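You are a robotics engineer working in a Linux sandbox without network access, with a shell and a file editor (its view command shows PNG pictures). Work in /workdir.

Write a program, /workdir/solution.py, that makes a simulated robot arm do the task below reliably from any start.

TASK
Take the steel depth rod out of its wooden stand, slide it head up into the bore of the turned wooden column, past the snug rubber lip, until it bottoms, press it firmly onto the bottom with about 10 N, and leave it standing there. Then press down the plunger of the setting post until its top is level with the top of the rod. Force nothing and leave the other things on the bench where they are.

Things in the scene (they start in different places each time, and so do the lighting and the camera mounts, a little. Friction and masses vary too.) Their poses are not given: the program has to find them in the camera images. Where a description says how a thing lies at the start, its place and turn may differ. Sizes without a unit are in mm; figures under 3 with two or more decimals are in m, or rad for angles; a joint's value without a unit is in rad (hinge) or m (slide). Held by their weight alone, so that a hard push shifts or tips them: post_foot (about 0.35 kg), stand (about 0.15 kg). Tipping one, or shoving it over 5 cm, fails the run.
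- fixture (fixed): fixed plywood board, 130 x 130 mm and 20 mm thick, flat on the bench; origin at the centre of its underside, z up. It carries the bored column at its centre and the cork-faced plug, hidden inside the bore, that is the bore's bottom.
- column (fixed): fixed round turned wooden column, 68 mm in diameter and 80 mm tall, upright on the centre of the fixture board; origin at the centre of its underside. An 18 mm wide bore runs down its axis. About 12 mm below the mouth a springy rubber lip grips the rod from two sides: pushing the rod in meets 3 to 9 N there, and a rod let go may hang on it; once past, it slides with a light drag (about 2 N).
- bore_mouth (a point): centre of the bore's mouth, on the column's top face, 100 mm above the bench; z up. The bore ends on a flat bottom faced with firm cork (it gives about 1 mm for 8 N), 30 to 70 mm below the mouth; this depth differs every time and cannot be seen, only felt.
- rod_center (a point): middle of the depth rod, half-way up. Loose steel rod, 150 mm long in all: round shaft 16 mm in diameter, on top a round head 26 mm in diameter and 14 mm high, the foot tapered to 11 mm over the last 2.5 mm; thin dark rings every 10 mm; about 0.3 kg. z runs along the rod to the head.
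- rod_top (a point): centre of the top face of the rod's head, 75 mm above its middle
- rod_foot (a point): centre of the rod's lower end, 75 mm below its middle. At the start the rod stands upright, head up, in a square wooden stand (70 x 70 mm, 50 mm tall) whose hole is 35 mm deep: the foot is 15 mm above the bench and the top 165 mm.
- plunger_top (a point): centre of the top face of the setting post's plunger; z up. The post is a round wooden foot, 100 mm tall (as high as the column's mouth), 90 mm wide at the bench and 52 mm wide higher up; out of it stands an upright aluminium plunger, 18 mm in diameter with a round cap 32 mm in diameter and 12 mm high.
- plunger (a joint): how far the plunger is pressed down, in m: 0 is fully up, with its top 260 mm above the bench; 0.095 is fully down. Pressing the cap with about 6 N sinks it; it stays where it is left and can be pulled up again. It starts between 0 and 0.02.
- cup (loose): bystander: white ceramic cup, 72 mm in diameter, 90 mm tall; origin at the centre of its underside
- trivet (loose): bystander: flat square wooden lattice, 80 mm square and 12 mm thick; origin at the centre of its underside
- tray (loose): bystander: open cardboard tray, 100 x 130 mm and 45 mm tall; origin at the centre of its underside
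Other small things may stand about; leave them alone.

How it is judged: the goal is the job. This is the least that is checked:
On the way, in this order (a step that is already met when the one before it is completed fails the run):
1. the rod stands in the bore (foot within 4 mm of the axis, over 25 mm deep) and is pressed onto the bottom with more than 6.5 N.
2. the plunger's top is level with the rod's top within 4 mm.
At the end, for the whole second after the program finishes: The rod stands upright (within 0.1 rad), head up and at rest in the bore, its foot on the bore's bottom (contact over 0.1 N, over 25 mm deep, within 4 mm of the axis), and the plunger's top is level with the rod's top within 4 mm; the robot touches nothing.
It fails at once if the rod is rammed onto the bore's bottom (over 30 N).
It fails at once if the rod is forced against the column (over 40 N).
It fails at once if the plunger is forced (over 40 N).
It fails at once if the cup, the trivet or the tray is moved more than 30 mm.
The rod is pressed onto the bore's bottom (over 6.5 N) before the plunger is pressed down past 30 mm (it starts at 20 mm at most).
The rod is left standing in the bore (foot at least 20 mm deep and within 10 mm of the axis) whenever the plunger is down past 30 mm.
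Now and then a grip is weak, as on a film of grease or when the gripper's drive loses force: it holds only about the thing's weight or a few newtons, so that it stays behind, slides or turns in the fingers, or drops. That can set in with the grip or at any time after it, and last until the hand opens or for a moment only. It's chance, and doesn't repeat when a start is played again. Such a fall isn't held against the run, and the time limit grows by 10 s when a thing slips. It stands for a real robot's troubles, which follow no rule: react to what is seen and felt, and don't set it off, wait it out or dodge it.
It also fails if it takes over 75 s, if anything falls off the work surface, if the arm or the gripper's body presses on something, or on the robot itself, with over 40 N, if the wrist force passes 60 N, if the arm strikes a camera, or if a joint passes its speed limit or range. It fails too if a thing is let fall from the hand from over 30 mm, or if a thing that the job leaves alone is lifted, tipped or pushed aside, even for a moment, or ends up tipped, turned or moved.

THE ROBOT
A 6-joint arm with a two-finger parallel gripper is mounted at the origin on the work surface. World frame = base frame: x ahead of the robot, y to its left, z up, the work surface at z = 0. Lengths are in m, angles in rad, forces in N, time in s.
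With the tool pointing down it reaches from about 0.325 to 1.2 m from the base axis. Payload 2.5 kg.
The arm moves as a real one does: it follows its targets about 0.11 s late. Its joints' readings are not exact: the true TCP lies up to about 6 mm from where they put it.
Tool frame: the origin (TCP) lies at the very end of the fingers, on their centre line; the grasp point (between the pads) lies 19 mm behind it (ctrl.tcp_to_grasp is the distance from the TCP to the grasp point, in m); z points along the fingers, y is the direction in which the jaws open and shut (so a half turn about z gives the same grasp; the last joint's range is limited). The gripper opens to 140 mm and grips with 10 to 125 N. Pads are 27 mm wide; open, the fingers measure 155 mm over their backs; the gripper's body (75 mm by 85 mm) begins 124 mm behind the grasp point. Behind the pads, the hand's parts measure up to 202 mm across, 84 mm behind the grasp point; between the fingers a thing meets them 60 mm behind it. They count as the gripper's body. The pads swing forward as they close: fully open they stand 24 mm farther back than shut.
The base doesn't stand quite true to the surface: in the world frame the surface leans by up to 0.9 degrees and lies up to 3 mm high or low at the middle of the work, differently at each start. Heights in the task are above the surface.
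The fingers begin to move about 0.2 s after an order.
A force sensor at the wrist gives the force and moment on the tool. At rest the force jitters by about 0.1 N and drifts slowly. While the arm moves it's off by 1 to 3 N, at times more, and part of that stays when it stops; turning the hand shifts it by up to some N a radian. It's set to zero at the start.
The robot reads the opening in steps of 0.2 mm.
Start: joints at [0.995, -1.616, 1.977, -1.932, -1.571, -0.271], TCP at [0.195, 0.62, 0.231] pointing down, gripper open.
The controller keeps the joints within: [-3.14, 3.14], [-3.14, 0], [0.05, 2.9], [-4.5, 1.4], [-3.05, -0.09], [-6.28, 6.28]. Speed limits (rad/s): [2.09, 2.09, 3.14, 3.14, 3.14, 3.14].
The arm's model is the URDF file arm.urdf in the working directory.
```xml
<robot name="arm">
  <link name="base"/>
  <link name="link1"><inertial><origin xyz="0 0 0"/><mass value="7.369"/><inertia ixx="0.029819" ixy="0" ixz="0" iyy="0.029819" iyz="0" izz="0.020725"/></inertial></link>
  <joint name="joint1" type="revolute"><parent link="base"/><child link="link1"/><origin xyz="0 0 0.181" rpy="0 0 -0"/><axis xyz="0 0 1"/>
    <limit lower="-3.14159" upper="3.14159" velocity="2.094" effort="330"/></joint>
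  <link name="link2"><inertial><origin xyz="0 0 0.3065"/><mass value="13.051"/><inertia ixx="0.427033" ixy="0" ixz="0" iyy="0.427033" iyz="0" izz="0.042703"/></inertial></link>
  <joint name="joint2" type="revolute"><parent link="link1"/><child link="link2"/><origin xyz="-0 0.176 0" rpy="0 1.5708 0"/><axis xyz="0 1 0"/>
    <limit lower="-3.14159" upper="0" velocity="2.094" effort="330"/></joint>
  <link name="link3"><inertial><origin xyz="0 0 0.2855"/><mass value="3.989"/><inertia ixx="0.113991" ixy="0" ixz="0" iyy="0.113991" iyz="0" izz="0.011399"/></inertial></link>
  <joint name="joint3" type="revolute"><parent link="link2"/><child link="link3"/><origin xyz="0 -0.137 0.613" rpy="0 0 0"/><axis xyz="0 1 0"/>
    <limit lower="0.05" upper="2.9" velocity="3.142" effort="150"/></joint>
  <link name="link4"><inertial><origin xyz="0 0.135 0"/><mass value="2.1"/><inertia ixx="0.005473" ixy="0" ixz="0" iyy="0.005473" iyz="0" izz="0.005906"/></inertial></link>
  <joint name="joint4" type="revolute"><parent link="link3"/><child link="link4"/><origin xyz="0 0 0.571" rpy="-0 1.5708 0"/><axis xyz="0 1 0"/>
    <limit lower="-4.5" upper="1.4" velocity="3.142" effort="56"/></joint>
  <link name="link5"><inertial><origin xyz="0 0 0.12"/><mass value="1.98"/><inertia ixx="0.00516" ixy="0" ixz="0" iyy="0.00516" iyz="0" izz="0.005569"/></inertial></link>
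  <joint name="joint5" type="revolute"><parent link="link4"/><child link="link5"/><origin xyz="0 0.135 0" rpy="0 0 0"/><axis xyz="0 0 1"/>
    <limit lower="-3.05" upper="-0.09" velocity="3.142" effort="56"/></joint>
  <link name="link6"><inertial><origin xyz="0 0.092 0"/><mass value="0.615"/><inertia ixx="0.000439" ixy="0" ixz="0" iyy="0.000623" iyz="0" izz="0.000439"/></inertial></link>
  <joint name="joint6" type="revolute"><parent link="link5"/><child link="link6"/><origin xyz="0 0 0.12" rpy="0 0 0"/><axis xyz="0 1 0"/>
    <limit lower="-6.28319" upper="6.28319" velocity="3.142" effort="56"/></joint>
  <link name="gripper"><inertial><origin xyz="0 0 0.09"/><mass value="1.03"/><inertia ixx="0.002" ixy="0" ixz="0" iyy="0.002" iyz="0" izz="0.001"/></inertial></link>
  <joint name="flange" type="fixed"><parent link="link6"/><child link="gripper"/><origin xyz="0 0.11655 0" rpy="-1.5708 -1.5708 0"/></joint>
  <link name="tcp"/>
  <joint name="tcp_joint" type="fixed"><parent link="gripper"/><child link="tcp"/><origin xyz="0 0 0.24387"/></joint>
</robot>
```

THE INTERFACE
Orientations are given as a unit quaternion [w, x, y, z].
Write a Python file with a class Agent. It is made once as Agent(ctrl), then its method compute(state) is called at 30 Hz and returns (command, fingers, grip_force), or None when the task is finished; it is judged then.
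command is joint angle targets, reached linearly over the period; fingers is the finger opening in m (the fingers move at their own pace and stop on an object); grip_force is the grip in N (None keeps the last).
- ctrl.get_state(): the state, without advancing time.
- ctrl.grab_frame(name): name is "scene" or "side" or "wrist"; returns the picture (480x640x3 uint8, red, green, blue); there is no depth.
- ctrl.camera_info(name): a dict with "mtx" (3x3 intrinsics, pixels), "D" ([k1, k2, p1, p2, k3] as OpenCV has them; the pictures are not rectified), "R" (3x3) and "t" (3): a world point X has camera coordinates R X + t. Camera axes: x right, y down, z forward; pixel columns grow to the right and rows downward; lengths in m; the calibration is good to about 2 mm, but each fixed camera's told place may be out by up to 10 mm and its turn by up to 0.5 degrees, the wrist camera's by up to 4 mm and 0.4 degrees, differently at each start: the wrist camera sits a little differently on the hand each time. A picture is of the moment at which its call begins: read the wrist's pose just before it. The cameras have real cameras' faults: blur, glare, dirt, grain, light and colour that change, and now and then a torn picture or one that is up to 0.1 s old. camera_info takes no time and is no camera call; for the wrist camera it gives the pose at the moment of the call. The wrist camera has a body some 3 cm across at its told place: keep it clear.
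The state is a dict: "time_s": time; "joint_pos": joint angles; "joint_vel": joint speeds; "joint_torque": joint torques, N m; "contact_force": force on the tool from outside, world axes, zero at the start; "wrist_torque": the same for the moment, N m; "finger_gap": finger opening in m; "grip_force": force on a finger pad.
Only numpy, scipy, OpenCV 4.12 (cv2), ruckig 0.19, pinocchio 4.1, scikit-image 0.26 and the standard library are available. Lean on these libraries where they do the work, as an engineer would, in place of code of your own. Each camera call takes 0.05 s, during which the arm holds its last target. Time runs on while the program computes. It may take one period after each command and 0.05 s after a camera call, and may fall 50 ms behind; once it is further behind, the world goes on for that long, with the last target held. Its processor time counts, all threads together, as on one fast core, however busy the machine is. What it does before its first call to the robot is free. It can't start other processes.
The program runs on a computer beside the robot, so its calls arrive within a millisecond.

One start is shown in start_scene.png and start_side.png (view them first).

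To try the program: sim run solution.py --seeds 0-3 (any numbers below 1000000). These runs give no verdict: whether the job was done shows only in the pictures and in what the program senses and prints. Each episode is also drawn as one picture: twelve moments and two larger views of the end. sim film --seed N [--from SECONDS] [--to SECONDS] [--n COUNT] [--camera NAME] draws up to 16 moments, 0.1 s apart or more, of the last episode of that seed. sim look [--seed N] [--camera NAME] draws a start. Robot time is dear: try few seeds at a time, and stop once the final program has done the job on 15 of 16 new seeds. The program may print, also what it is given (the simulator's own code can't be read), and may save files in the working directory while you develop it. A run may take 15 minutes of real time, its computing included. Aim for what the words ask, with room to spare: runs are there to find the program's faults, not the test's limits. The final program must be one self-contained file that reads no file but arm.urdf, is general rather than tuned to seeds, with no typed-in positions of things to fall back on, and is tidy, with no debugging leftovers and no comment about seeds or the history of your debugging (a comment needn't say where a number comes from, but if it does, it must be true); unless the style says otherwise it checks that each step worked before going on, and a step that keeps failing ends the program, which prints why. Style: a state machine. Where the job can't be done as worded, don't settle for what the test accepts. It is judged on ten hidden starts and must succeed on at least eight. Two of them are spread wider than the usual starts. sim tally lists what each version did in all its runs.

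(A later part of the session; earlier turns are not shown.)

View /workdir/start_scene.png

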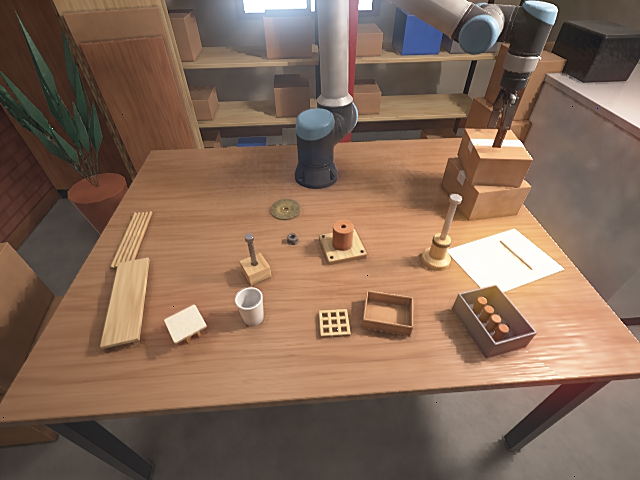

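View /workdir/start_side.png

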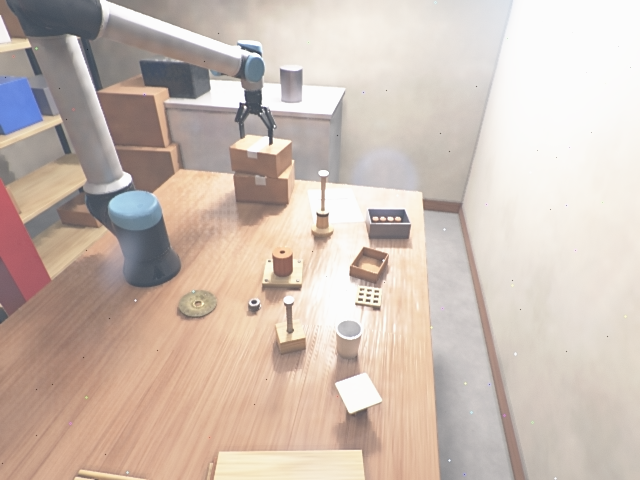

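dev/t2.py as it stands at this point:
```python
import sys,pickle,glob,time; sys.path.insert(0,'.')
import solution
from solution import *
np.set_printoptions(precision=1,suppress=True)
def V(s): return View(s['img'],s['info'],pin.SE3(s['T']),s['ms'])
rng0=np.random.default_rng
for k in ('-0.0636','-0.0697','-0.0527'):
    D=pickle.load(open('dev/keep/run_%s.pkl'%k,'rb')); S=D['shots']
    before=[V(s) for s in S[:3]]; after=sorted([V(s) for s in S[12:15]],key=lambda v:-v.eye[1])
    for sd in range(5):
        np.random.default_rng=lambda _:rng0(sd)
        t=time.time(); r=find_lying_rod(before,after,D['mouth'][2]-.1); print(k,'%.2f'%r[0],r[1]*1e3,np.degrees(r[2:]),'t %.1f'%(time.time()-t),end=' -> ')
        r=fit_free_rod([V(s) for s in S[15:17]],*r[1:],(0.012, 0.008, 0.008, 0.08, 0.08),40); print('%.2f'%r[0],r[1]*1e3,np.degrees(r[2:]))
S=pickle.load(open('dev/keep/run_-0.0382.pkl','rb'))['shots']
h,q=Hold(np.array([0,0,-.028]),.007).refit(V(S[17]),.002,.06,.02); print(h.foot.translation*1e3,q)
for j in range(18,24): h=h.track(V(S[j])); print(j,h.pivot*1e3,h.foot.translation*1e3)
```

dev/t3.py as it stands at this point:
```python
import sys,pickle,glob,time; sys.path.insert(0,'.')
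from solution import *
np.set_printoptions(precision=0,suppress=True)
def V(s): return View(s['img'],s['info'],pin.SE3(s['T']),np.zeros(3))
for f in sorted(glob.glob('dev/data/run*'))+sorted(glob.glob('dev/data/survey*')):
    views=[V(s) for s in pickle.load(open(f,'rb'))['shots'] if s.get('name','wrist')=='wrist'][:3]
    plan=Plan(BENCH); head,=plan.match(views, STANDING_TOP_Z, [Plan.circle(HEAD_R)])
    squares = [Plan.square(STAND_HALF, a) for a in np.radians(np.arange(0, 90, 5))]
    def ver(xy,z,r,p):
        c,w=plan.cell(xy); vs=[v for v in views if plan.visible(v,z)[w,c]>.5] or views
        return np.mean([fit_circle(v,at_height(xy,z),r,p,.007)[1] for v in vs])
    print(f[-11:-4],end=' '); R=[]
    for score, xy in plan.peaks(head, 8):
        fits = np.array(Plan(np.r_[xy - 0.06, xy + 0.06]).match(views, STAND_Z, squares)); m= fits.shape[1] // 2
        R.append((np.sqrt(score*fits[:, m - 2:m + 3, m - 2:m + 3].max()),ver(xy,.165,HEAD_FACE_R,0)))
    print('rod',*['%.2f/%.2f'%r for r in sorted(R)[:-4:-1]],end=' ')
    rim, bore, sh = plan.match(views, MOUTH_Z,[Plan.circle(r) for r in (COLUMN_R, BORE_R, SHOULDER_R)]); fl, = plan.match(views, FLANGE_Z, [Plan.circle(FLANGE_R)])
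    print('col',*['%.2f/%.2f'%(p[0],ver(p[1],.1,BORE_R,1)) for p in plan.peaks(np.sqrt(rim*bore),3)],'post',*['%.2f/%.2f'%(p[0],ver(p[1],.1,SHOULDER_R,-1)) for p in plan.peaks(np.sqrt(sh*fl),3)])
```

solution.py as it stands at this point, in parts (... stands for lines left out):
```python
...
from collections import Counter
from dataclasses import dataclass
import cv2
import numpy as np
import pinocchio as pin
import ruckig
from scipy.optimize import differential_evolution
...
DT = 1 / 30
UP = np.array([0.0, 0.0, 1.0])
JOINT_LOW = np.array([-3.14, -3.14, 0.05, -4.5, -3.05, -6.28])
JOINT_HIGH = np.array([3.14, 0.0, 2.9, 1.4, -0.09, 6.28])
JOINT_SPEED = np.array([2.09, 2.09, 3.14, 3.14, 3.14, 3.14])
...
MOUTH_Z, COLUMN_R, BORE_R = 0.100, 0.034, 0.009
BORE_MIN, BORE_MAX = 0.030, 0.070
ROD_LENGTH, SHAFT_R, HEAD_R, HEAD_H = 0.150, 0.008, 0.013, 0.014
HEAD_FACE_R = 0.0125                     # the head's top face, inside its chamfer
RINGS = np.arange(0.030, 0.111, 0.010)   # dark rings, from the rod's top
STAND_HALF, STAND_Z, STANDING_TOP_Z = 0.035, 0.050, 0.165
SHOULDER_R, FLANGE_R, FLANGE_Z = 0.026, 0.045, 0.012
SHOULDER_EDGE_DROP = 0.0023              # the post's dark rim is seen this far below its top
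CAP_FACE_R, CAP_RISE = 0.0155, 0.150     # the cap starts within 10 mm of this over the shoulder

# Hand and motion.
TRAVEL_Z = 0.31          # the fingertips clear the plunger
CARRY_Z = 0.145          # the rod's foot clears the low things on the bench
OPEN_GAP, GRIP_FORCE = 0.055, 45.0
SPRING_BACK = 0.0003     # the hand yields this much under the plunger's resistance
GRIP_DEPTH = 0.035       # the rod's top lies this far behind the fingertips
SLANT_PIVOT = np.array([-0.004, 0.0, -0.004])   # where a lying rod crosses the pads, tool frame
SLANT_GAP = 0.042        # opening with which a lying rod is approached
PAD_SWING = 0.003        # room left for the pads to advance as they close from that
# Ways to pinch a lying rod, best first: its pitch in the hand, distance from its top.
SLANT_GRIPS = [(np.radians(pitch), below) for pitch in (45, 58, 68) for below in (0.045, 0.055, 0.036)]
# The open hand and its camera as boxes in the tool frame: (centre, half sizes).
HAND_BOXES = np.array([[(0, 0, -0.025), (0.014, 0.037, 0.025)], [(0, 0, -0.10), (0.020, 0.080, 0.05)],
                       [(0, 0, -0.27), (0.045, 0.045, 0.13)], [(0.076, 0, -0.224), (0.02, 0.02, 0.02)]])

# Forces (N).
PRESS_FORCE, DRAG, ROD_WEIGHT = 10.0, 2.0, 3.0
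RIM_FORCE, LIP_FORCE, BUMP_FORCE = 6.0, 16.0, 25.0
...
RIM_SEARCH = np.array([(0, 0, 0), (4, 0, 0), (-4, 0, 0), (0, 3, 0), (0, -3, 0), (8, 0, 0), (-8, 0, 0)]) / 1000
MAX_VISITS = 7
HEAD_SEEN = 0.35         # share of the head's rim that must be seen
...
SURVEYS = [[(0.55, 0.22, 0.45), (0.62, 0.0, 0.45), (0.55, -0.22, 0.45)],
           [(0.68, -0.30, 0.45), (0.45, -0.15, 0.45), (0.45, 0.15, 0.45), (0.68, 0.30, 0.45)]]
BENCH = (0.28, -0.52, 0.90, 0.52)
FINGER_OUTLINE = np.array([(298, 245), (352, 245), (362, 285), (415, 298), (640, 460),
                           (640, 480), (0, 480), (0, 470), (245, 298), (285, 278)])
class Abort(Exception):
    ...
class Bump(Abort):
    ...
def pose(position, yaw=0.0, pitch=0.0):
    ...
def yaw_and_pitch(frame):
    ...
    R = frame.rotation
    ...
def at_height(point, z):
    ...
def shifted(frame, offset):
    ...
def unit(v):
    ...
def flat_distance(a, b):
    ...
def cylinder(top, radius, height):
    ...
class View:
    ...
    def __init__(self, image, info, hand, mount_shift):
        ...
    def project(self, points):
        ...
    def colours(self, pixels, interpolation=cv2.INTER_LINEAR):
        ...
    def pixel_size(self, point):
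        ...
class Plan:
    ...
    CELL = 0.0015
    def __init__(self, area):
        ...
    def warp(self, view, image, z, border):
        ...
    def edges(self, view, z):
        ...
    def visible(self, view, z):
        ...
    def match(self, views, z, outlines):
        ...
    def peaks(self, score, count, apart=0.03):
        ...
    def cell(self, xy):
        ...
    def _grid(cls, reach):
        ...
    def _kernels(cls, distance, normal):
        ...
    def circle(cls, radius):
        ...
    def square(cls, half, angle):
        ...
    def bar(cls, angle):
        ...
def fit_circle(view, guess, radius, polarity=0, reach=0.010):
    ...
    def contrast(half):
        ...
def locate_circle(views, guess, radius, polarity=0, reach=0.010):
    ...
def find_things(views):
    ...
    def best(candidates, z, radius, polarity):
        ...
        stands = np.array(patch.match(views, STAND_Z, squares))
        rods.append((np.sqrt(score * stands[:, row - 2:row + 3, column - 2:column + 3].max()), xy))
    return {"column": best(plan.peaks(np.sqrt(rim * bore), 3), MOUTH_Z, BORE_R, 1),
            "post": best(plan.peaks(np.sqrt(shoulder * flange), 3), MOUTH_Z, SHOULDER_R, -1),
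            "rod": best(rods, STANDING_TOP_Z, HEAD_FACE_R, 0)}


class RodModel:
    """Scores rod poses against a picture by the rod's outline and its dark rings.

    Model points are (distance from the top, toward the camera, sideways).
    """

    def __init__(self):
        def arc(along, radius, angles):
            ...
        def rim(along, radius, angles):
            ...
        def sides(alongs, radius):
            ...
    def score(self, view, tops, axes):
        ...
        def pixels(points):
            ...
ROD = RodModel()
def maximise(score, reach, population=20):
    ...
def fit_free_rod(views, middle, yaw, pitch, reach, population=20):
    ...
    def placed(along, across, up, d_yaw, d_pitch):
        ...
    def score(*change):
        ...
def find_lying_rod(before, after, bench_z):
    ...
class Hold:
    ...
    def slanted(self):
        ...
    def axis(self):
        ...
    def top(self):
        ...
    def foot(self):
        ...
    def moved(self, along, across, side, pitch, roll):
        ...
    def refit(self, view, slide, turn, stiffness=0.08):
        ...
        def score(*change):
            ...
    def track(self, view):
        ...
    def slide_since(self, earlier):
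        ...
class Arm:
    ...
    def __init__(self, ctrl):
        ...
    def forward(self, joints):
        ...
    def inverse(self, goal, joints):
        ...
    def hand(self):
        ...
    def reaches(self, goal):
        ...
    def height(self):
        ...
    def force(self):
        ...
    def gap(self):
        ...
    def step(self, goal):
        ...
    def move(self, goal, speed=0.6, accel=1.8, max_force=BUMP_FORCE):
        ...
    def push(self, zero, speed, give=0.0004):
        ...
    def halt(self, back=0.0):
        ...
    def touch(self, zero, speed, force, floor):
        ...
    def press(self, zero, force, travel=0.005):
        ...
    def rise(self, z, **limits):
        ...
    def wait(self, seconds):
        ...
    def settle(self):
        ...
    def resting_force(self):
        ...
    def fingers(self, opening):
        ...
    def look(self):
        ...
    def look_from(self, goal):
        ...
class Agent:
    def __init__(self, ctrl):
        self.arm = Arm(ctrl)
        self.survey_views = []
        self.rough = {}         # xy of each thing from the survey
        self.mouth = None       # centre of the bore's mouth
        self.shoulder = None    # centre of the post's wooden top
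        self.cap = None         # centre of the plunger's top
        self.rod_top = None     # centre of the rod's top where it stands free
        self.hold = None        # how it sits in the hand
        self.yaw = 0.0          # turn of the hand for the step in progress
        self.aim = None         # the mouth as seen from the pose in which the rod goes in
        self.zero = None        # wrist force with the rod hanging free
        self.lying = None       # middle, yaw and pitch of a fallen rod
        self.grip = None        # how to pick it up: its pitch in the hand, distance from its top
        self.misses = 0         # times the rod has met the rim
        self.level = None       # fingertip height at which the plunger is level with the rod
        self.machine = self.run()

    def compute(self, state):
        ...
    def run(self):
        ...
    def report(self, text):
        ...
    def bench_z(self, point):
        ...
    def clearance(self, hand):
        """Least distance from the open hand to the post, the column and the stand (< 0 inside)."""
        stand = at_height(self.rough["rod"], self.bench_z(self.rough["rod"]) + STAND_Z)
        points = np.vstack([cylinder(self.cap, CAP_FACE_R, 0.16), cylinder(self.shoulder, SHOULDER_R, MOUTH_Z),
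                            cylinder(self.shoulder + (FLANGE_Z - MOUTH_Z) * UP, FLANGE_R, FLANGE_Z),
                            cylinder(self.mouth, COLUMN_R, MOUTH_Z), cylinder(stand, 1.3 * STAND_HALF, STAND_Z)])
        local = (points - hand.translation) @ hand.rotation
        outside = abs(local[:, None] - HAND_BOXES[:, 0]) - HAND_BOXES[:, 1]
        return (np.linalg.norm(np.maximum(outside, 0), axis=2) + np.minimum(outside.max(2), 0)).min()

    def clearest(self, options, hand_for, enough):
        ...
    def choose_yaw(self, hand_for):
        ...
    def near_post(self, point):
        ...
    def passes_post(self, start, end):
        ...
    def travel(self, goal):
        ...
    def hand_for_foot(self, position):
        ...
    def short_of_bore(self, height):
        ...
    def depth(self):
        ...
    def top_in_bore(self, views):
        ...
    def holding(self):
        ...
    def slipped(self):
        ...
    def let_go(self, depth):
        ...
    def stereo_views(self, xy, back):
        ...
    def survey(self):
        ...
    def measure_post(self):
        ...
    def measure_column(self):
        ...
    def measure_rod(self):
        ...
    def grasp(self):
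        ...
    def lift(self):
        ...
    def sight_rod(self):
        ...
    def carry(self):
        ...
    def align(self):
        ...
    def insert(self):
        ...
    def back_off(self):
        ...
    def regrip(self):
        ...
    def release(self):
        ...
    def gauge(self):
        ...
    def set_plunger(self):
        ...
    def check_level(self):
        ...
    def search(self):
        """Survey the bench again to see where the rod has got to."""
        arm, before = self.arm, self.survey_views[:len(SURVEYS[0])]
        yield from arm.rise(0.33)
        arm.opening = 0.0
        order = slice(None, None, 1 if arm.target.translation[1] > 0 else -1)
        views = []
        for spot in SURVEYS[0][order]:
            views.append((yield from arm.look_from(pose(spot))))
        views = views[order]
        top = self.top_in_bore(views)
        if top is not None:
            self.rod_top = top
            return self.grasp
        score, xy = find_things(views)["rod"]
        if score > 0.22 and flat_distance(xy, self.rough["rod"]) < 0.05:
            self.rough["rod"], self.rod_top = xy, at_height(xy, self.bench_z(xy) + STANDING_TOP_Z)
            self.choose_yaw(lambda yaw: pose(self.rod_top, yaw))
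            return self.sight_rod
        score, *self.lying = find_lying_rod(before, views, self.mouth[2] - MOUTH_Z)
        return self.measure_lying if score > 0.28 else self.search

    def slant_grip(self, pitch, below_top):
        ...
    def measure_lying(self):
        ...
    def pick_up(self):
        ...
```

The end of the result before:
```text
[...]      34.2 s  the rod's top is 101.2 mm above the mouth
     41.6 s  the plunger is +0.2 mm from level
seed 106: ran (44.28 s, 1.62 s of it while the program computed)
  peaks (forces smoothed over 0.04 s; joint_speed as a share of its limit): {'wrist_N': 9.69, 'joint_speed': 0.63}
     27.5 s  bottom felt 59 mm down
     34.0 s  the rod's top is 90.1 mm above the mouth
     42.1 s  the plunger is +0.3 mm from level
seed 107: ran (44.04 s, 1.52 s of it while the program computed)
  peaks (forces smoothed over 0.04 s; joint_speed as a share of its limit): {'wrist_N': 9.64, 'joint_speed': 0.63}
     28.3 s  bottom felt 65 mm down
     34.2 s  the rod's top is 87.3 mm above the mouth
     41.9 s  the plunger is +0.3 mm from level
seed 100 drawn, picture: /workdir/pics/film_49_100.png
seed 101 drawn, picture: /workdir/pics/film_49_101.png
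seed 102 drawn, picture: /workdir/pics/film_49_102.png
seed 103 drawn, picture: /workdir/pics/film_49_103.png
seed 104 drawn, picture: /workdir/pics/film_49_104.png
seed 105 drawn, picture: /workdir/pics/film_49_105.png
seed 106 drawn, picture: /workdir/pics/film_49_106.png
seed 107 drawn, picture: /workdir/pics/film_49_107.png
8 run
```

```bash
cd /workdir; sim run solution.py --seeds 108-115 | grep -v -e " s  \(survey\|measure_post\|measure_column\|measure_rod\|grasp\|lift\|carry\|align\|insert\|release\|gauge\|set_plunger\|check_level\)$" -e printed -e drawn; python3 - <<'E'
import cv2,glob,numpy as np
ims=[]
for s in range(100,116):
    im=cv2.imread(sorted(glob.glob('/workdir/pics/film_*_%d.png'%s))[-1]); c=np.hstack([cv2.resize(im[675:,:600],(280,210)),cv2.resize(im[775:1075,760:1100],(238,210))]); cv2.putText(c,str(s),(5,205),0,.6,(0,255,255),2); ims.append(c)
cv2.imwrite('/workdir/dev/o.png',np.vstack([np.hstack(ims[i:i+4]) for i in range(0,16,4)]))
E
```

View /workdir/dev/o.png

```text
seed 108: ran (43.86 s, 1.64 s of it while the program computed)
  peaks (forces smoothed over 0.04 s; joint_speed as a share of its limit): {'wrist_N': 9.71, 'joint_speed': 0.63}
     27.9 s  bottom felt 53 mm down
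     34.3 s  the rod's top is 97.9 mm above the mouth
     41.8 s  the plunger is +0.3 mm from level
     42.6 s  done
seed 109: ran (43.47 s, 1.55 s of it while the program computed)
  peaks (forces smoothed over 0.04 s; joint_speed as a share of its limit): {'wrist_N': 9.77, 'joint_speed': 0.63}
     27.2 s  bottom felt 51 mm down
     33.5 s  the rod's top is 99.0 mm above the mouth
     41.4 s  the plunger is +0.3 mm from level
     42.2 s  done
seed 110: ran (45.54 s, 1.62 s of it while the program computed)
  peaks (forces smoothed over 0.04 s; joint_speed as a share of its limit): {'wrist_N': 9.84, 'joint_speed': 0.63}
     28.8 s  bottom felt 70 mm down
     35.1 s  the rod's top is 79.9 mm above the mouth
     43.4 s  the plunger is +0.3 mm from level
     44.2 s  done
seed 111: ran (44.09 s, 1.68 s of it while the program computed)
  peaks (forces smoothed over 0.04 s; joint_speed as a share of its limit): {'wrist_N': 9.83, 'joint_speed': 0.63}
     27.8 s  bottom felt 64 mm down
     34.0 s  the rod's top is 88.2 mm above the mouth
     42.0 s  the plunger is +0.3 mm from level
     42.8 s  done
seed 112: ran (44.68 s, 1.62 s of it while the program computed)
  peaks (forces smoothed over 0.04 s; joint_speed as a share of its limit): {'wrist_N': 9.63, 'joint_speed': 0.63}
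     28.3 s  bottom felt 61 mm down
     34.4 s  the rod's top is 90.6 mm above the mouth
     42.5 s  the plunger is +0.4 mm from level
     43.4 s  done
seed 113: ran (46.16 s, 1.71 s of it while the program computed)
  peaks (forces smoothed over 0.04 s; joint_speed as a share of its limit): {'wrist_N': 9.52, 'joint_speed': 0.63}
     29.5 s  bottom felt 72 mm down
     35.5 s  the rod's top is 79.7 mm above the mouth
     44.0 s  the plunger is +0.3 mm from level
     44.9 s  done
seed 114: ran (42.66 s, 1.91 s of it while the program computed)
  peaks (forces smoothed over 0.04 s; joint_speed as a share of its limit): {'wrist_N': 9.98, 'joint_speed': 0.65}
     27.2 s  bottom felt 32 mm down
     33.9 s  the rod's top is 115.4 mm above the mouth
     40.6 s  the plunger is +0.3 mm from level
     41.4 s  done
seed 115: ran (44.22 s, 1.6 s of it while the program computed)
  peaks (forces smoothed over 0.04 s; joint_speed as a share of its limit): {'wrist_N': 9.82, 'joint_speed': 0.63}
     28.6 s  bottom felt 65 mm down
     34.4 s  the rod's top is 91.0 mm above the mouth
     42.1 s  the plunger is +0.3 mm from level
     42.9 s  done
8 run
```

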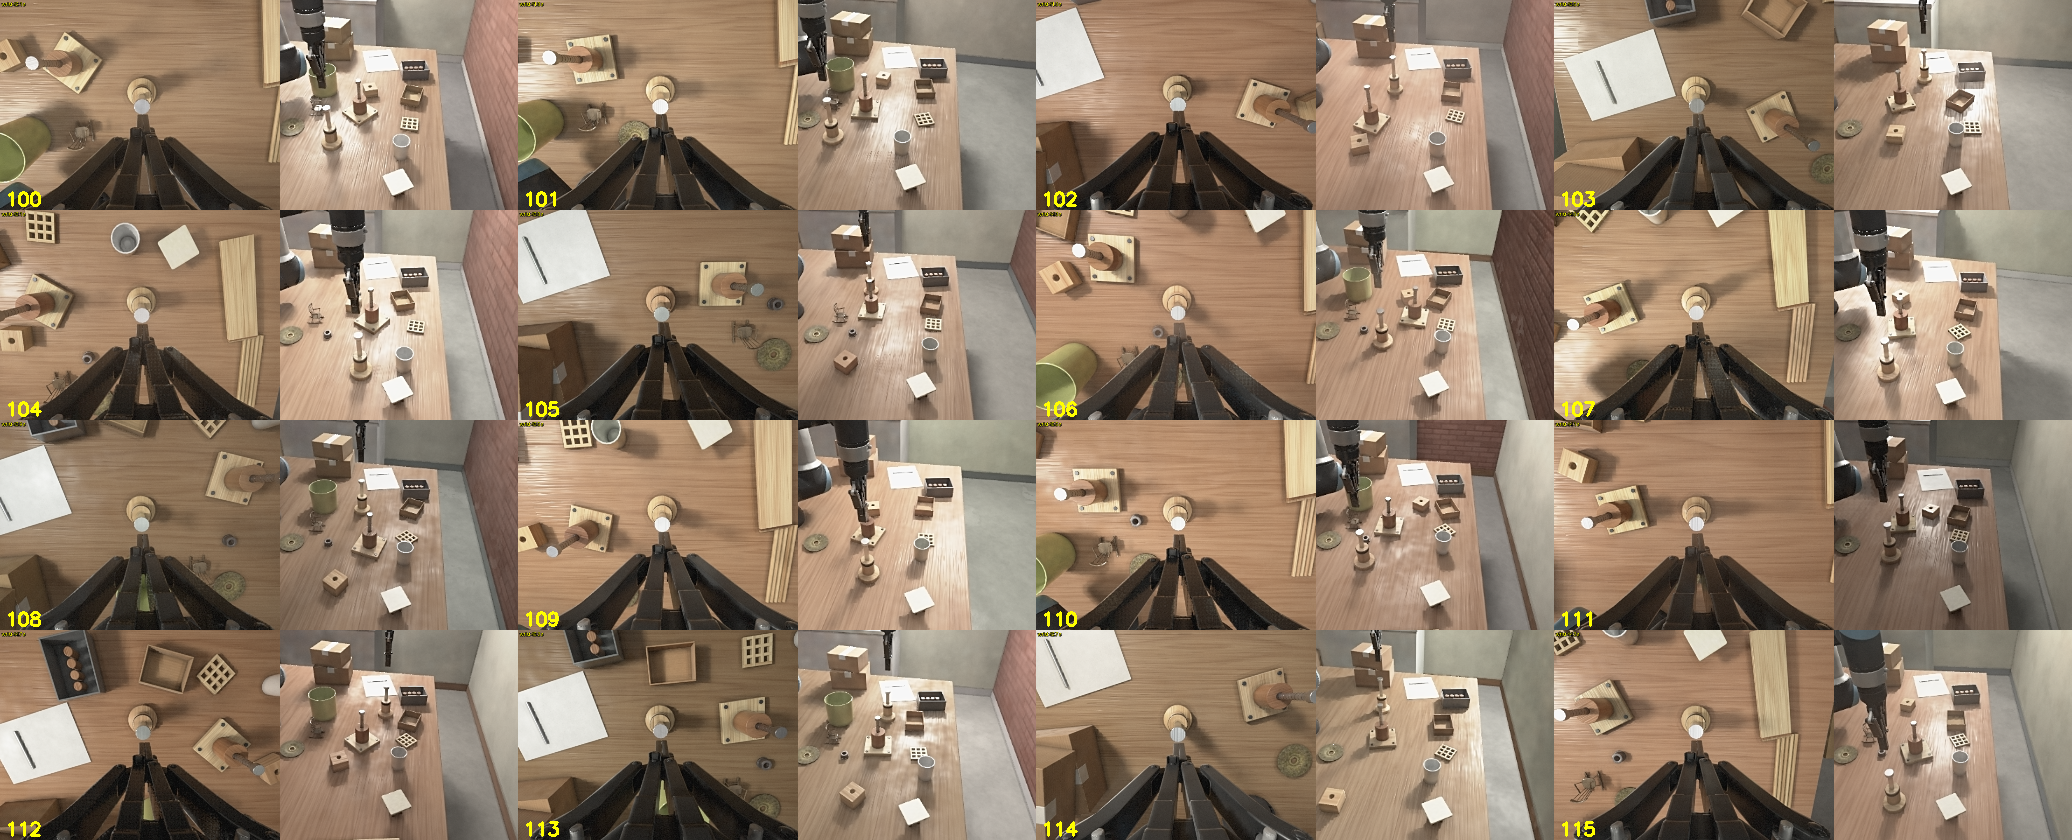

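```bash
cd /workdir; sed -i 's/range(5)/range(1)/; s/dev\/keep\/run_-0.0382/dev\/keep\/run_-0.0382/' dev/t2.py; OMP_NUM_THREADS=1 python3 dev/t2.py | head -3; python3 - <<'E'
import ast,re,builtins
s=open('solution.py').read(); t=ast.parse(s)
defs={n.name for n in ast.walk(t) if isinstance(n,(ast.FunctionDef,ast.ClassDef))}|{n.id for n in ast.walk(t) if isinstance(n,ast.Name) and isinstance(n.ctx,ast.Store)}|{n.arg for n in ast.walk(t) if isinstance(n,ast.arg)}
print('undefined',{n.id for n in ast.walk(t) if isinstance(n,ast.Name)}-defs-set(dir(builtins)))
print('unused',[d for d in defs if len(re.findall(r'\b'+d+r'\b',s))==1])
at={n.attr for n in ast.walk(t) if isinstance(n,ast.Attribute) and isinstance(n.ctx,ast.Store)}
print('attrs',set(re.findall(r'\b(?:self|arm)\.(\w+)',s))-defs-at)
E
grep -n -i "seed\|debug\|pickle\|open(" solution.py; sim tally | tail -25
```

```text
-0.0636 0.55 [ 467.1 -120.3   19. ] [-69.9  88.1] t 0.8 -> 0.39 [ 471.7 -123.    14.7] [-69.6  87.4]
-0.0697 0.60 [588.5 114.1  32.8] [23.8 78. ] t 1.0 -> 0.64 [588.7 112.9  28.4] [24.2 78.1]
-0.0527 0.44 [616.8 -72.2  28.7] [-93.2  78.3] t 1.1 -> 0.46 [621.3 -70.4  28.1] [-93.5  78.9]
undefined {'cv2', 'np', 'reason', 'pin', 'Counter', 'ruckig', 'dataclass', 'differential_evolution'}
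unused ['Agent', 'compute']
attrs {'urdf'}
version 1, dev/probe.py: 2 runs, on seeds 0-1; peak wrist force 0 N, highest fall 0 mm, largest shift of a thing to be left alone 0 mm
version 2, dev/p1.py: 6 runs, on seeds 0-5; peak wrist force 3 N, highest fall 0 mm, largest shift of a thing to be left alone 0 mm
version 3, dev/p2.py: 3 runs, on seeds 1,4-5; peak wrist force 3 N, highest fall 0 mm, largest shift of a thing to be left alone 0 mm
version 4, dev/p3.py: 3 runs, on seeds 1,4-5; peak wrist force 41 N, highest fall 0 mm, largest shift of a thing to be left alone 0 mm
version 5, dev/d.py: 4 runs, on seeds 0-3; peak wrist force 10 N, highest fall 0 mm, largest shift of a thing to be left alone 0 mm
version 6, dev/d.py: 4 runs, on seeds 4-7; peak wrist force 56 N, highest fall 118 mm, largest shift of a thing to be left alone 7 mm
version 7, dev/d.py: 5 runs, on seeds 6-10; peak wrist force 10 N, highest fall 120 mm, largest shift of a thing to be left alone 3 mm
version 8, dev/d.py: 4 runs, on seeds 6-9; peak wrist force 10 N, highest fall 122 mm, largest shift of a thing to be left alone 36 mm
version 9, dev/d.py: 6 runs, on seeds 3,6,11-14; peak wrist force 13 N, highest fall 0 mm, largest shift of a thing to be left alone 0 mm
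version 10, dev/d.py: 4 runs, on seeds 11-14; peak wrist force 10 N, highest fall 21 mm, largest shift of a thing to be left alone 0 mm
version 11, solution.py as it stands: 16 runs, on seeds 100-115; peak wrist force 10 N, highest fall 0 mm, largest shift of a thing to be left alone 0 mm
```

```bash
cd /workdir; python3 - <<'E'
import pickle,cv2,numpy as np
rows=[]
for k,s,j in (('-0.0697',6,13),('-0.0527',7,13),('-0.0250',8,13),('-0.0609',9,16)):
    S=pickle.load(open('dev/data/run_%s.pkl'%k,'rb'))['shots']; f=cv2.imread('pics/film_31_%d.png'%s)
    rows.append(np.hstack([S[1]['img'][...,::-1],S[j]['img'][...,::-1],cv2.resize(f[675:,600:],(640,480))]))
cv2.imwrite('dev/o.png',np.vstack(rows))
E
```

View /workdir/dev/o.png

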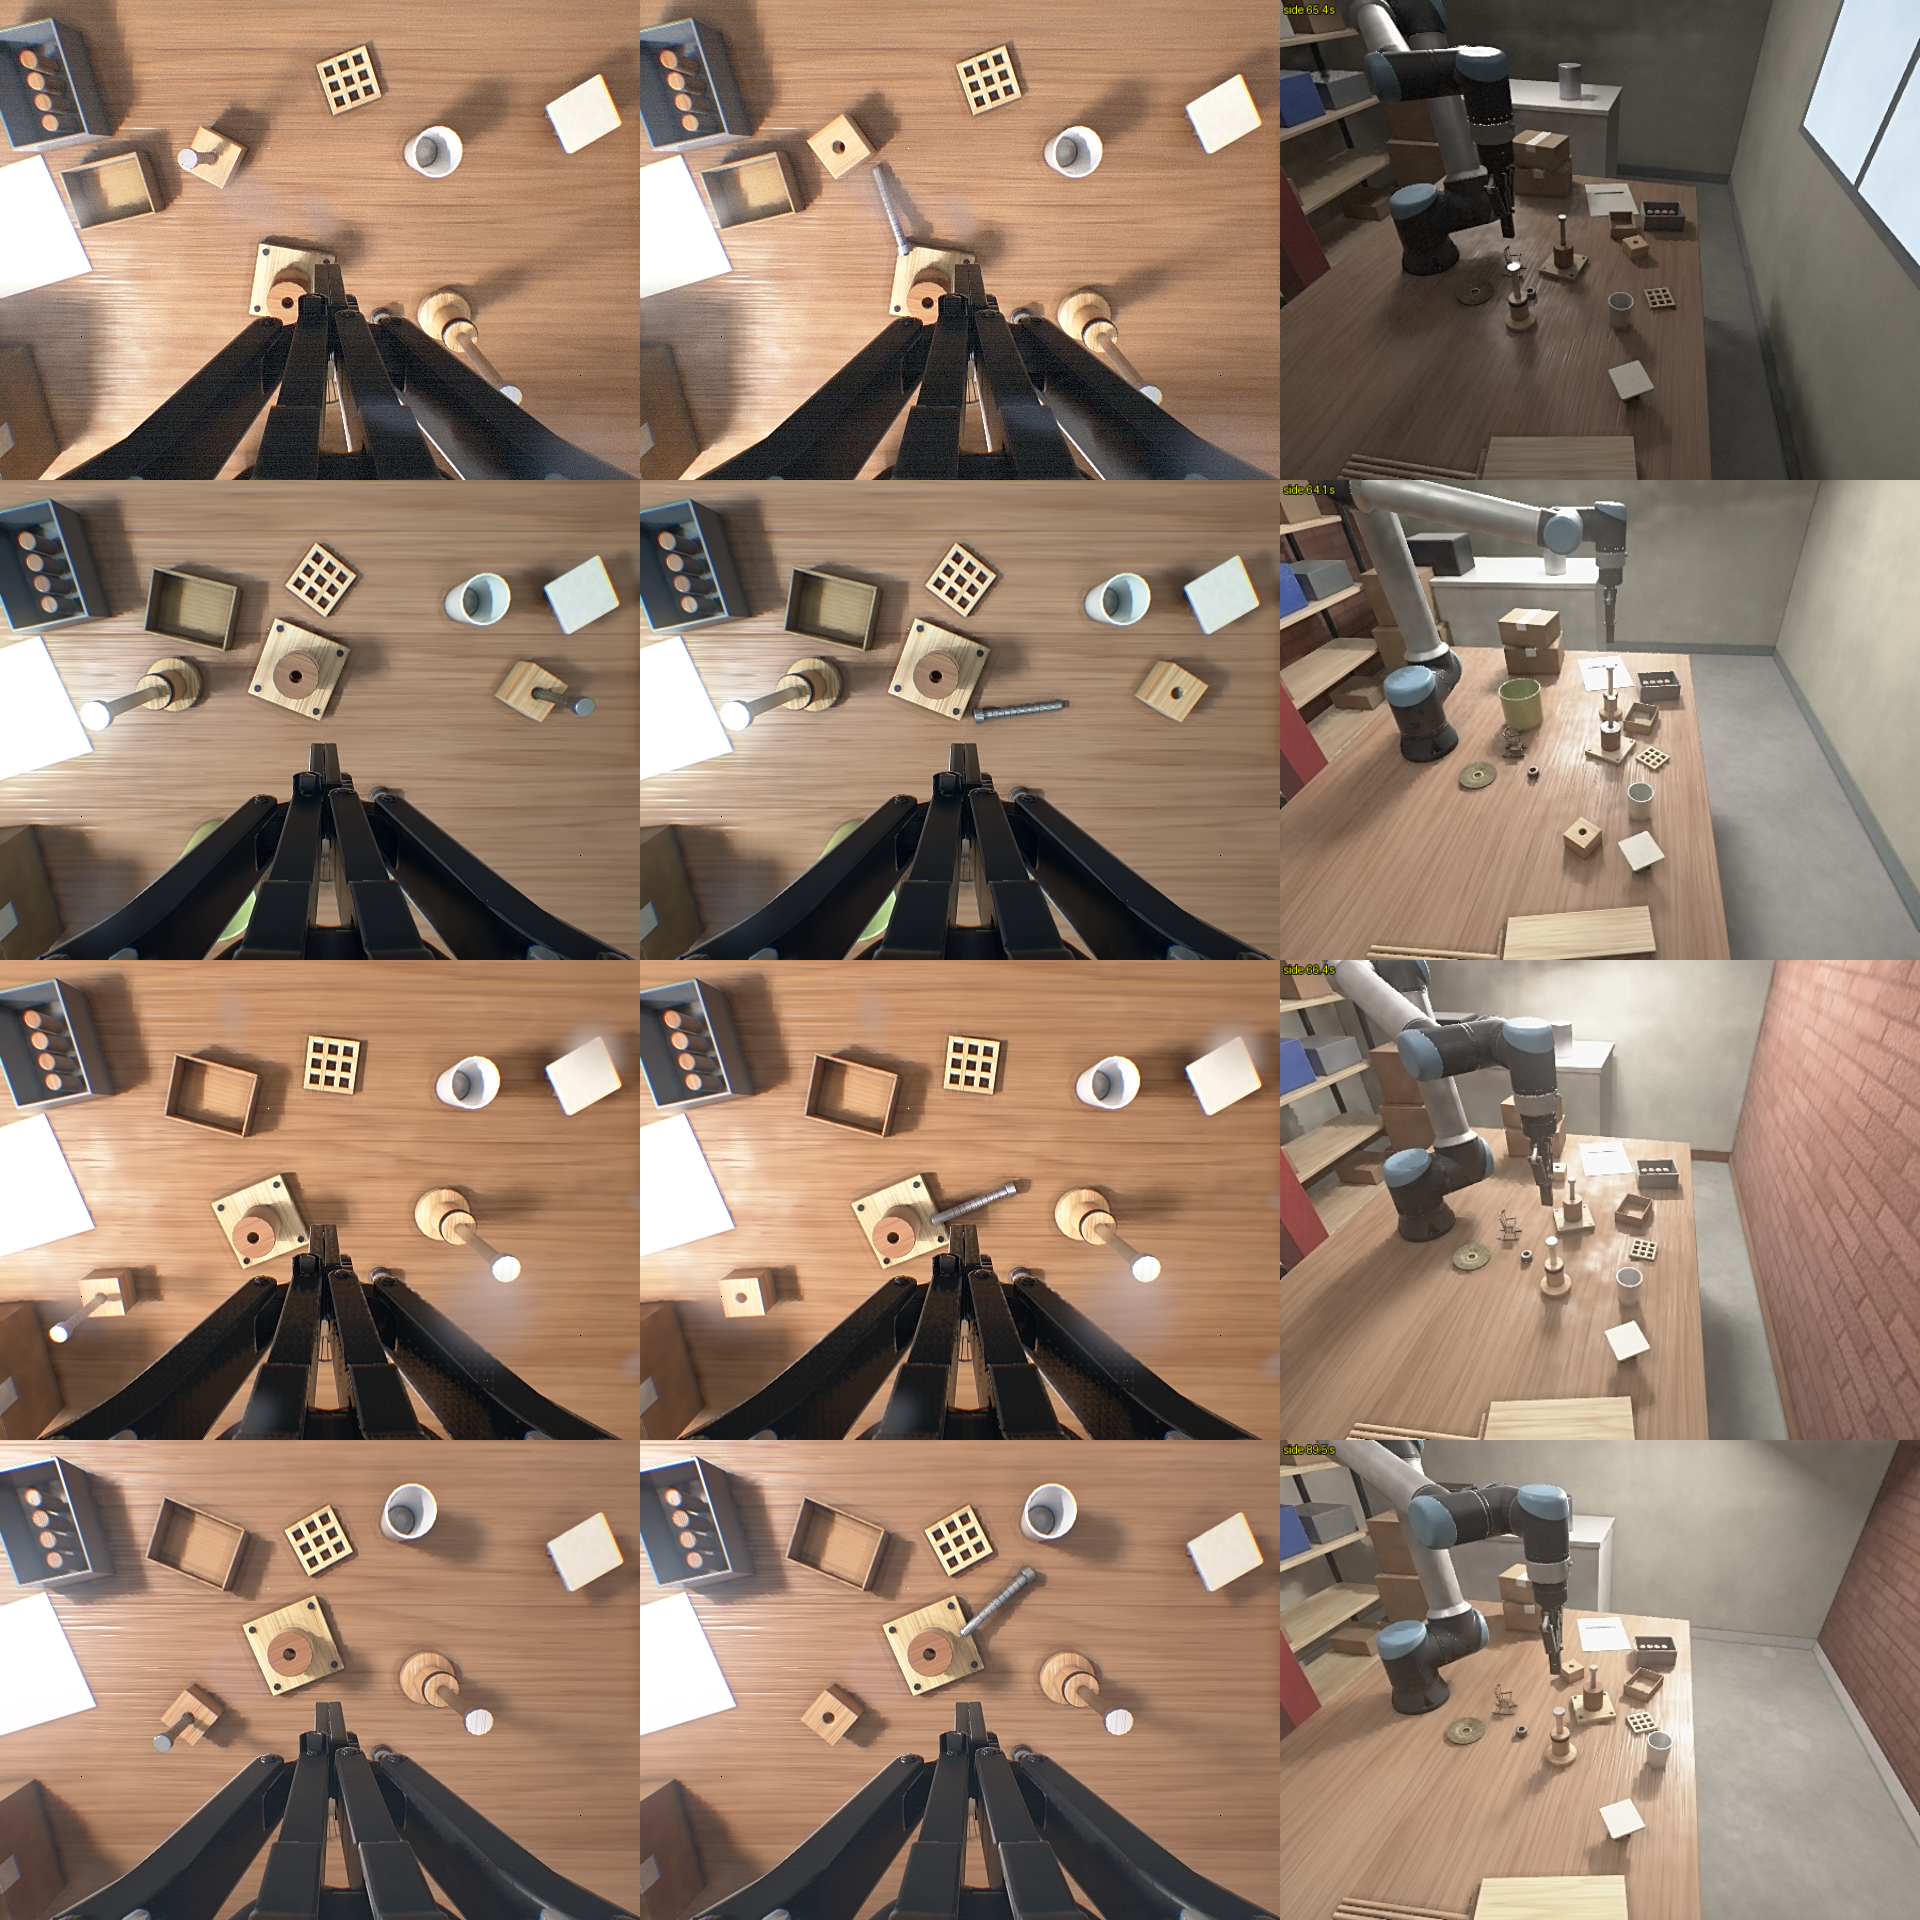

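```bash
cd /workdir; python3 - <<'E'
import pickle,cv2,numpy as np
S=pickle.load(open('dev/data/run_-0.0609.pkl','rb'))['shots']
print([(i,S[i]['T'][:3,3].round(2).tolist()) for i in (1,16,22)])
cv2.imwrite('dev/o.png',np.hstack([cv2.resize(S[j]['img'][:260,240:500],None,fx=2,fy=2)[...,::-1] for j in (1,16,22)]))
E
```

View /workdir/dev/o.png

```text
[(1, [0.62, -0.0, 0.45]), (16, [0.62, -0.0, 0.45]), (22, [0.62, 0.0, 0.45])]
```

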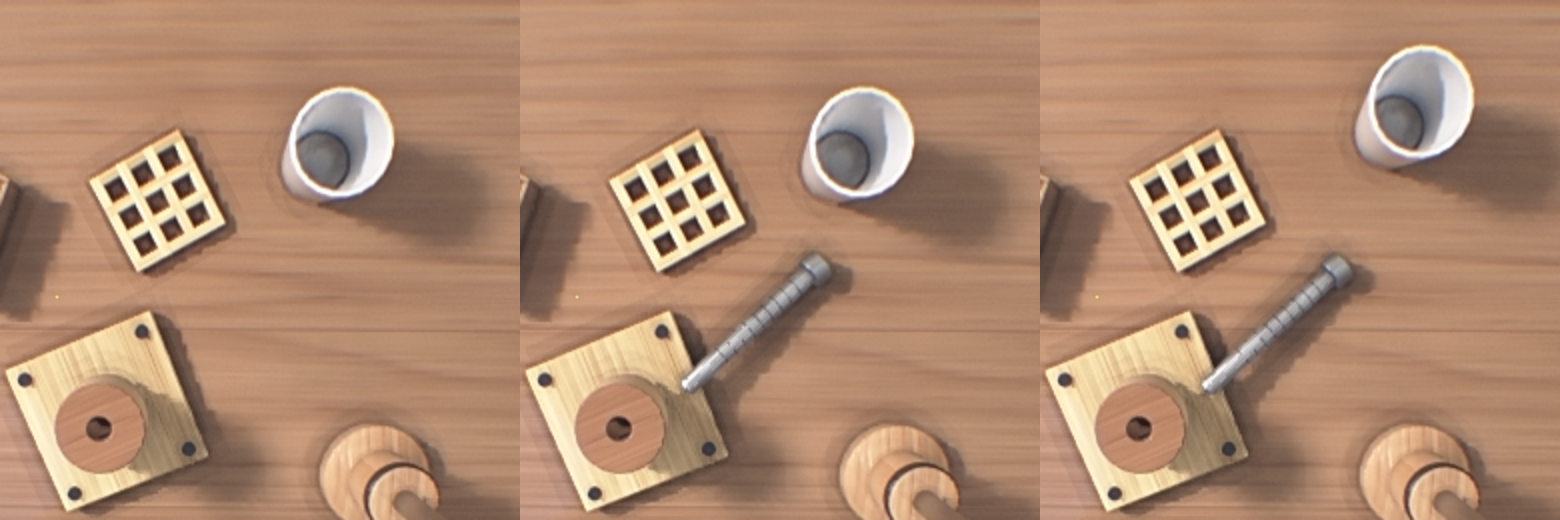

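```bash
cd /workdir; cp solution.py dev/v11.py; cat dev/ed.py - > dev/e6.py <<'E'
rep('class RodModel:','''def find_cup(views, mouth):
    """Centre of the cup's rim: the best circle of its size that isn't the column."""
    plan, z = Plan(BENCH), mouth[2] - MOUTH_Z + CUP_Z
    rim, = plan.match(views, z, [Plan.circle(CUP_R)])
    return next(at_height(xy, z) for _, xy in plan.peaks(rim, 3, apart=0.06) if flat_distance(xy, mouth) > 0.06)


class RodModel:''')
rep("\n# Hand and motion.","CUP_R, CUP_Z = 0.036, 0.090\n\n# Hand and motion.")
rep("for pitch in (45, 58, 68)","for pitch in (58, 68, 45)")
rep("to the post, the column and the stand (< 0 inside)","to the tall things that are known (< 0 inside)")
rep("        local = (points - hand.translation)","""        if self.cup is not None:
            points = np.vstack([points, cylinder(self.cup + 0.01 * UP, CUP_R + 0.01, CUP_Z)])
        local = (points - hand.translation)""")
rep("        self.lying = None ","        self.cup = None         # centre of its rim, looked for only when the hand must go low\n        self.lying = None ")
rep("        score, *self.lying = find_lying_rod(","        self.cup = find_cup(views, self.mouth)\n        score, *self.lying = find_lying_rod(")
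save()
E
python3 dev/e6.py; cat > dev/t7.py <<'E'
import sys,pickle,glob; sys.path.insert(0,'.')
from solution import *
ims=[]
for f in sorted(glob.glob('dev/data/run*')):
    D=pickle.load(open(f,'rb')); vs=[View(s['img'],s['info'],pin.SE3(s['T']),np.zeros(3)) for s in D['shots'][:3]]
    c=find_cup(vs,D['mouth']); im=vs[1].image.astype(np.uint8); cv2.circle(im,tuple(int(x) for x in vs[1].project(c)),8,(255,0,0),-1); ims.append(cv2.resize(im[:330],(400,206)))
while len(ims)%4: ims.append(ims[0]*0)
cv2.imwrite('dev/o.png',np.vstack([np.hstack(ims[i:i+4]) for i in range(0,len(ims),4)])[...,::-1])
E
OMP_NUM_THREADS=1 python3 dev/t7.py; cat solution.py dev/tail.txt dev/drop.txt > dev/d.py; sim run dev/d.py --seeds 4,9,11,13 | grep -v -e circles -e "0.003 pivot" -e "'column'" -e free# -e drawn -e "refit#[19]0* "; sim tally | tail -1
```

View /workdir/dev/o.png

```text
seed 4: ran (50.26 s, 1.84 s of it while the program computed)
  peaks (forces smoothed over 0.04 s; joint_speed as a share of its limit): {'wrist_N': 12.01, 'joint_speed': 0.63}
  printed:
      0.0 s  survey
      4.8 s  measure_post
      8.7 s  measure_column
     11.2 s  measure_rod
     14.5 s  grasp
     16.7 s  lift
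     17.6 s  carry
     18.7 s  the rod stayed behind
     18.7 s  sight_rod
     19.5 s  grasp
          refit#12 0.002 pivot [ -0.5  -0.1 -26.6] foot [ -1.3   0.6 116.4] pitch -0.3 q 0.60
     21.5 s  lift
          refit#13 0.035 pivot [-0.5  0.2 -6.5] foot [ -1.7   0.6 136.5] pitch -0.5 q 0.55
     22.4 s  weak grip: the rod slid 20 mm
     23.6 s  sight_rod
     23.9 s  grasp
          refit#15 0.002 pivot [ -0.3   0.2 -26.6] foot [ -1.2   0.5 116.4] pitch -0.3 q 0.60
     25.8 s  lift
          refit#16 0.035 pivot [ -0.3   0.1 -26.6] foot [ -1.1   0.8 116.4] pitch -0.3 q 0.65
     26.7 s  carry
     28.9 s  align
          refit#17 0.035 pivot [ -0.3   0.1 -26.6] foot [ -1.2   0.8 116.4] pitch -0.4 q 0.64
     30.4 s  insert
     36.0 s  bottom felt 39 mm down
     36.0 s  release
          refit#18 0.035 pivot [ -0.2   0.2 -26.4] foot [ -2.5   0.7 116.6] pitch -0.9 q 0.54
     38.3 s  gauge
     41.7 s  the rod's top is 116.4 mm above the mouth
     41.7 s  set_plunger
     46.7 s  check_level
     48.2 s  the plunger is +0.3 mm from level
     49.0 s  done
    mouth [647.6 -72.8 105.5] shoulder [635.3 214.5 105.1] cap [636.1 214.5 221.8] shift [1.1 0.4 0. ]
seed 9: ran (39.23 s, 4.47 s of it while the program computed)
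  peaks (forces smoothed over 0.04 s; joint_speed as a share of its limit): {'wrist_N': 5.07, 'joint_speed': 0.65}
  printed:
      0.0 s  survey
      4.8 s  measure_post
      8.3 s  measure_column
     10.3 s  measure_rod
     13.7 s  grasp
     15.9 s  lift
     16.8 s  carry
     19.0 s  align
     19.5 s  the rod has left the fingers
     19.5 s  search
     23.7 s  measure_lying
     30.2 s  pick_up
     36.5 s  carry
     37.6 s  the rod stayed behind
     37.6 s  measure_lying
     37.6 s  giving up in measure_lying: there is no room for the hand
    mouth [605.   48.1 105.2] shoulder [ 551.3 -178.5  107.7] cap [ 552.2 -177.2  251.5] shift [ 1.1 -1.4  0. ]
seed 11: ran (75.8 s, 7.73 s of it while the program computed)
  peaks (forces smoothed over 0.04 s; joint_speed as a share of its limit): {'wrist_N': 5.19, 'joint_speed': 0.63}
  printed:
      0.0 s  survey
      4.8 s  measure_post
      8.7 s  measure_column
     11.2 s  measure_rod
     14.5 s  no clear view of the rod
     14.5 s  survey
     20.4 s  measure_post
     25.6 s  measure_column
     27.5 s  measure_rod
     30.9 s  grasp
          refit#19 0.002 pivot [ -0.2  -0.2 -26.1] foot [  0.5   1.6 116.9] pitch 0.3 q 0.63
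     33.1 s  lift
          refit#20 0.035 pivot [ -0.2  -0.1 -26. ] foot [  0.2   1.6 117. ] pitch 0.2 q 0.70
     34.0 s  carry
     36.6 s  align
     37.1 s  the rod has left the fingers
     37.1 s  search
     41.3 s  sight_rod
     44.0 s  grasp
          refit#26 0.002 pivot [ -0.   -1.  -27.2] foot [ -5.8  -0.6 115.7] pitch -2.3 q 0.39
     46.2 s  lift
          refit#27 0.035 pivot [  0.2  -1.  -27.4] foot [ -5.8  -1.1 115.5] pitch -2.4 q 0.39
     47.1 s  carry
     49.7 s  align
          refit#28 0.035 pivot [ -0.   -1.1 -26.9] foot [ -5.   -1.2 116. ] pitch -2.0 q 0.39
     51.3 s  insert
          refit#29 0.035 pivot [ -0.   -1.  -27.3] foot [ -4.7  -0.4 115.7] pitch -1.9 q 0.42
     52.7 s  back_off
     53.9 s  align
          refit#30 0.035 pivot [  0.2  -0.9 -27.4] foot [ -5.   -1.1 115.5] pitch -2.1 q 0.39
     55.3 s  insert
          refit#31 0.035 pivot [  0.1  -0.9 -27.4] foot [ -5.9  -1.1 115.5] pitch -2.4 q 0.47
     56.8 s  back_off
     58.0 s  align
          refit#32 0.035 pivot [  0.1  -1.1 -27.3] foot [ -5.4  -1.5 115.6] pitch -2.2 q 0.41
     59.4 s  insert
          refit#33 0.035 pivot [ -0.   -0.5 -27.3] foot [  1.8  -1.7 115.7] pitch 0.7 q 0.41
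     60.8 s  back_off
     62.0 s  align
          refit#34 0.035 pivot [  0.1  -0.9 -27.1] foot [ -6.1  -1.3 115.8] pitch -2.5 q 0.42
     63.4 s  insert
          refit#35 0.035 pivot [  0.1  -1.  -27.6] foot [ -4.5  -0.5 115.3] pitch -1.9 q 0.41
     64.7 s  back_off
     65.9 s  align
          refit#36 0.035 pivot [  0.1  -0.8 -27.2] foot [ -6.4  -1.4 115.7] pitch -2.6 q 0.41
     67.4 s  insert
          refit#37 0.035 pivot [  0.1  -0.9 -27.2] foot [ -4.9  -0.7 115.7] pitch -2.0 q 0.44
     68.8 s  back_off
     70.0 s  align
          refit#38 0.035 pivot [  0.1  -0.9 -27.2] foot [ -6.   -1.1 115.7] pitch -2.4 q 0.40
     71.5 s  insert
          refit#39 0.035 pivot [  0.2  -1.  -30.9] foot [-11.   -1.8 111.7] pitch -4.5 q 0.41
     72.9 s  back_off
     74.2 s  giving up in align: this step keeps failing
    mouth [581.   46.3 100.6] shoulder [594.5 258.5 100.1] cap [593.5 259.9 255.9] shift [ 4.7 -1.5  0. ]
seed 13: ran (64.97 s, 4.4 s of it while the program computed)
  peaks (forces smoothed over 0.04 s; joint_speed as a share of its limit): {'wrist_N': 9.89, 'joint_speed': 0.81}
  printed:
      0.0 s  survey
      4.8 s  measure_post
      8.8 s  measure_column
     11.3 s  measure_rod
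     14.6 s  grasp
     16.8 s  lift
     17.7 s  carry
     20.0 s  align
     20.5 s  the rod has left the fingers
     20.5 s  search
     24.6 s  measure_lying
     30.5 s  pick_up
     36.7 s  carry
     40.4 s  align
          refit#17 0.035 pivot [-4.7  0.3 -6.3] foot [93.4  0.1 30.9] pitch 69.2 q 0.57
     43.2 s  insert
     48.1 s  bottom felt 35 mm down
     48.1 s  release
          refit#19 0.035 pivot [-4.8 -0.1 -6.4] foot [93.  -0.1 31.7] pitch 68.7 q 0.53
     51.5 s  gauge
     55.8 s  the rod's top is 113.1 mm above the mouth
     55.8 s  set_plunger
     61.4 s  check_level
     62.9 s  the plunger is +0.3 mm from level
     63.7 s  done
    mouth [563.7  85.9 108. ] shoulder [511.4 327.5 108.8] cap [511.3 327.1 222.1] shift [ 1. -2.  0.]
4 run
The program as it stands hasn't run.
```

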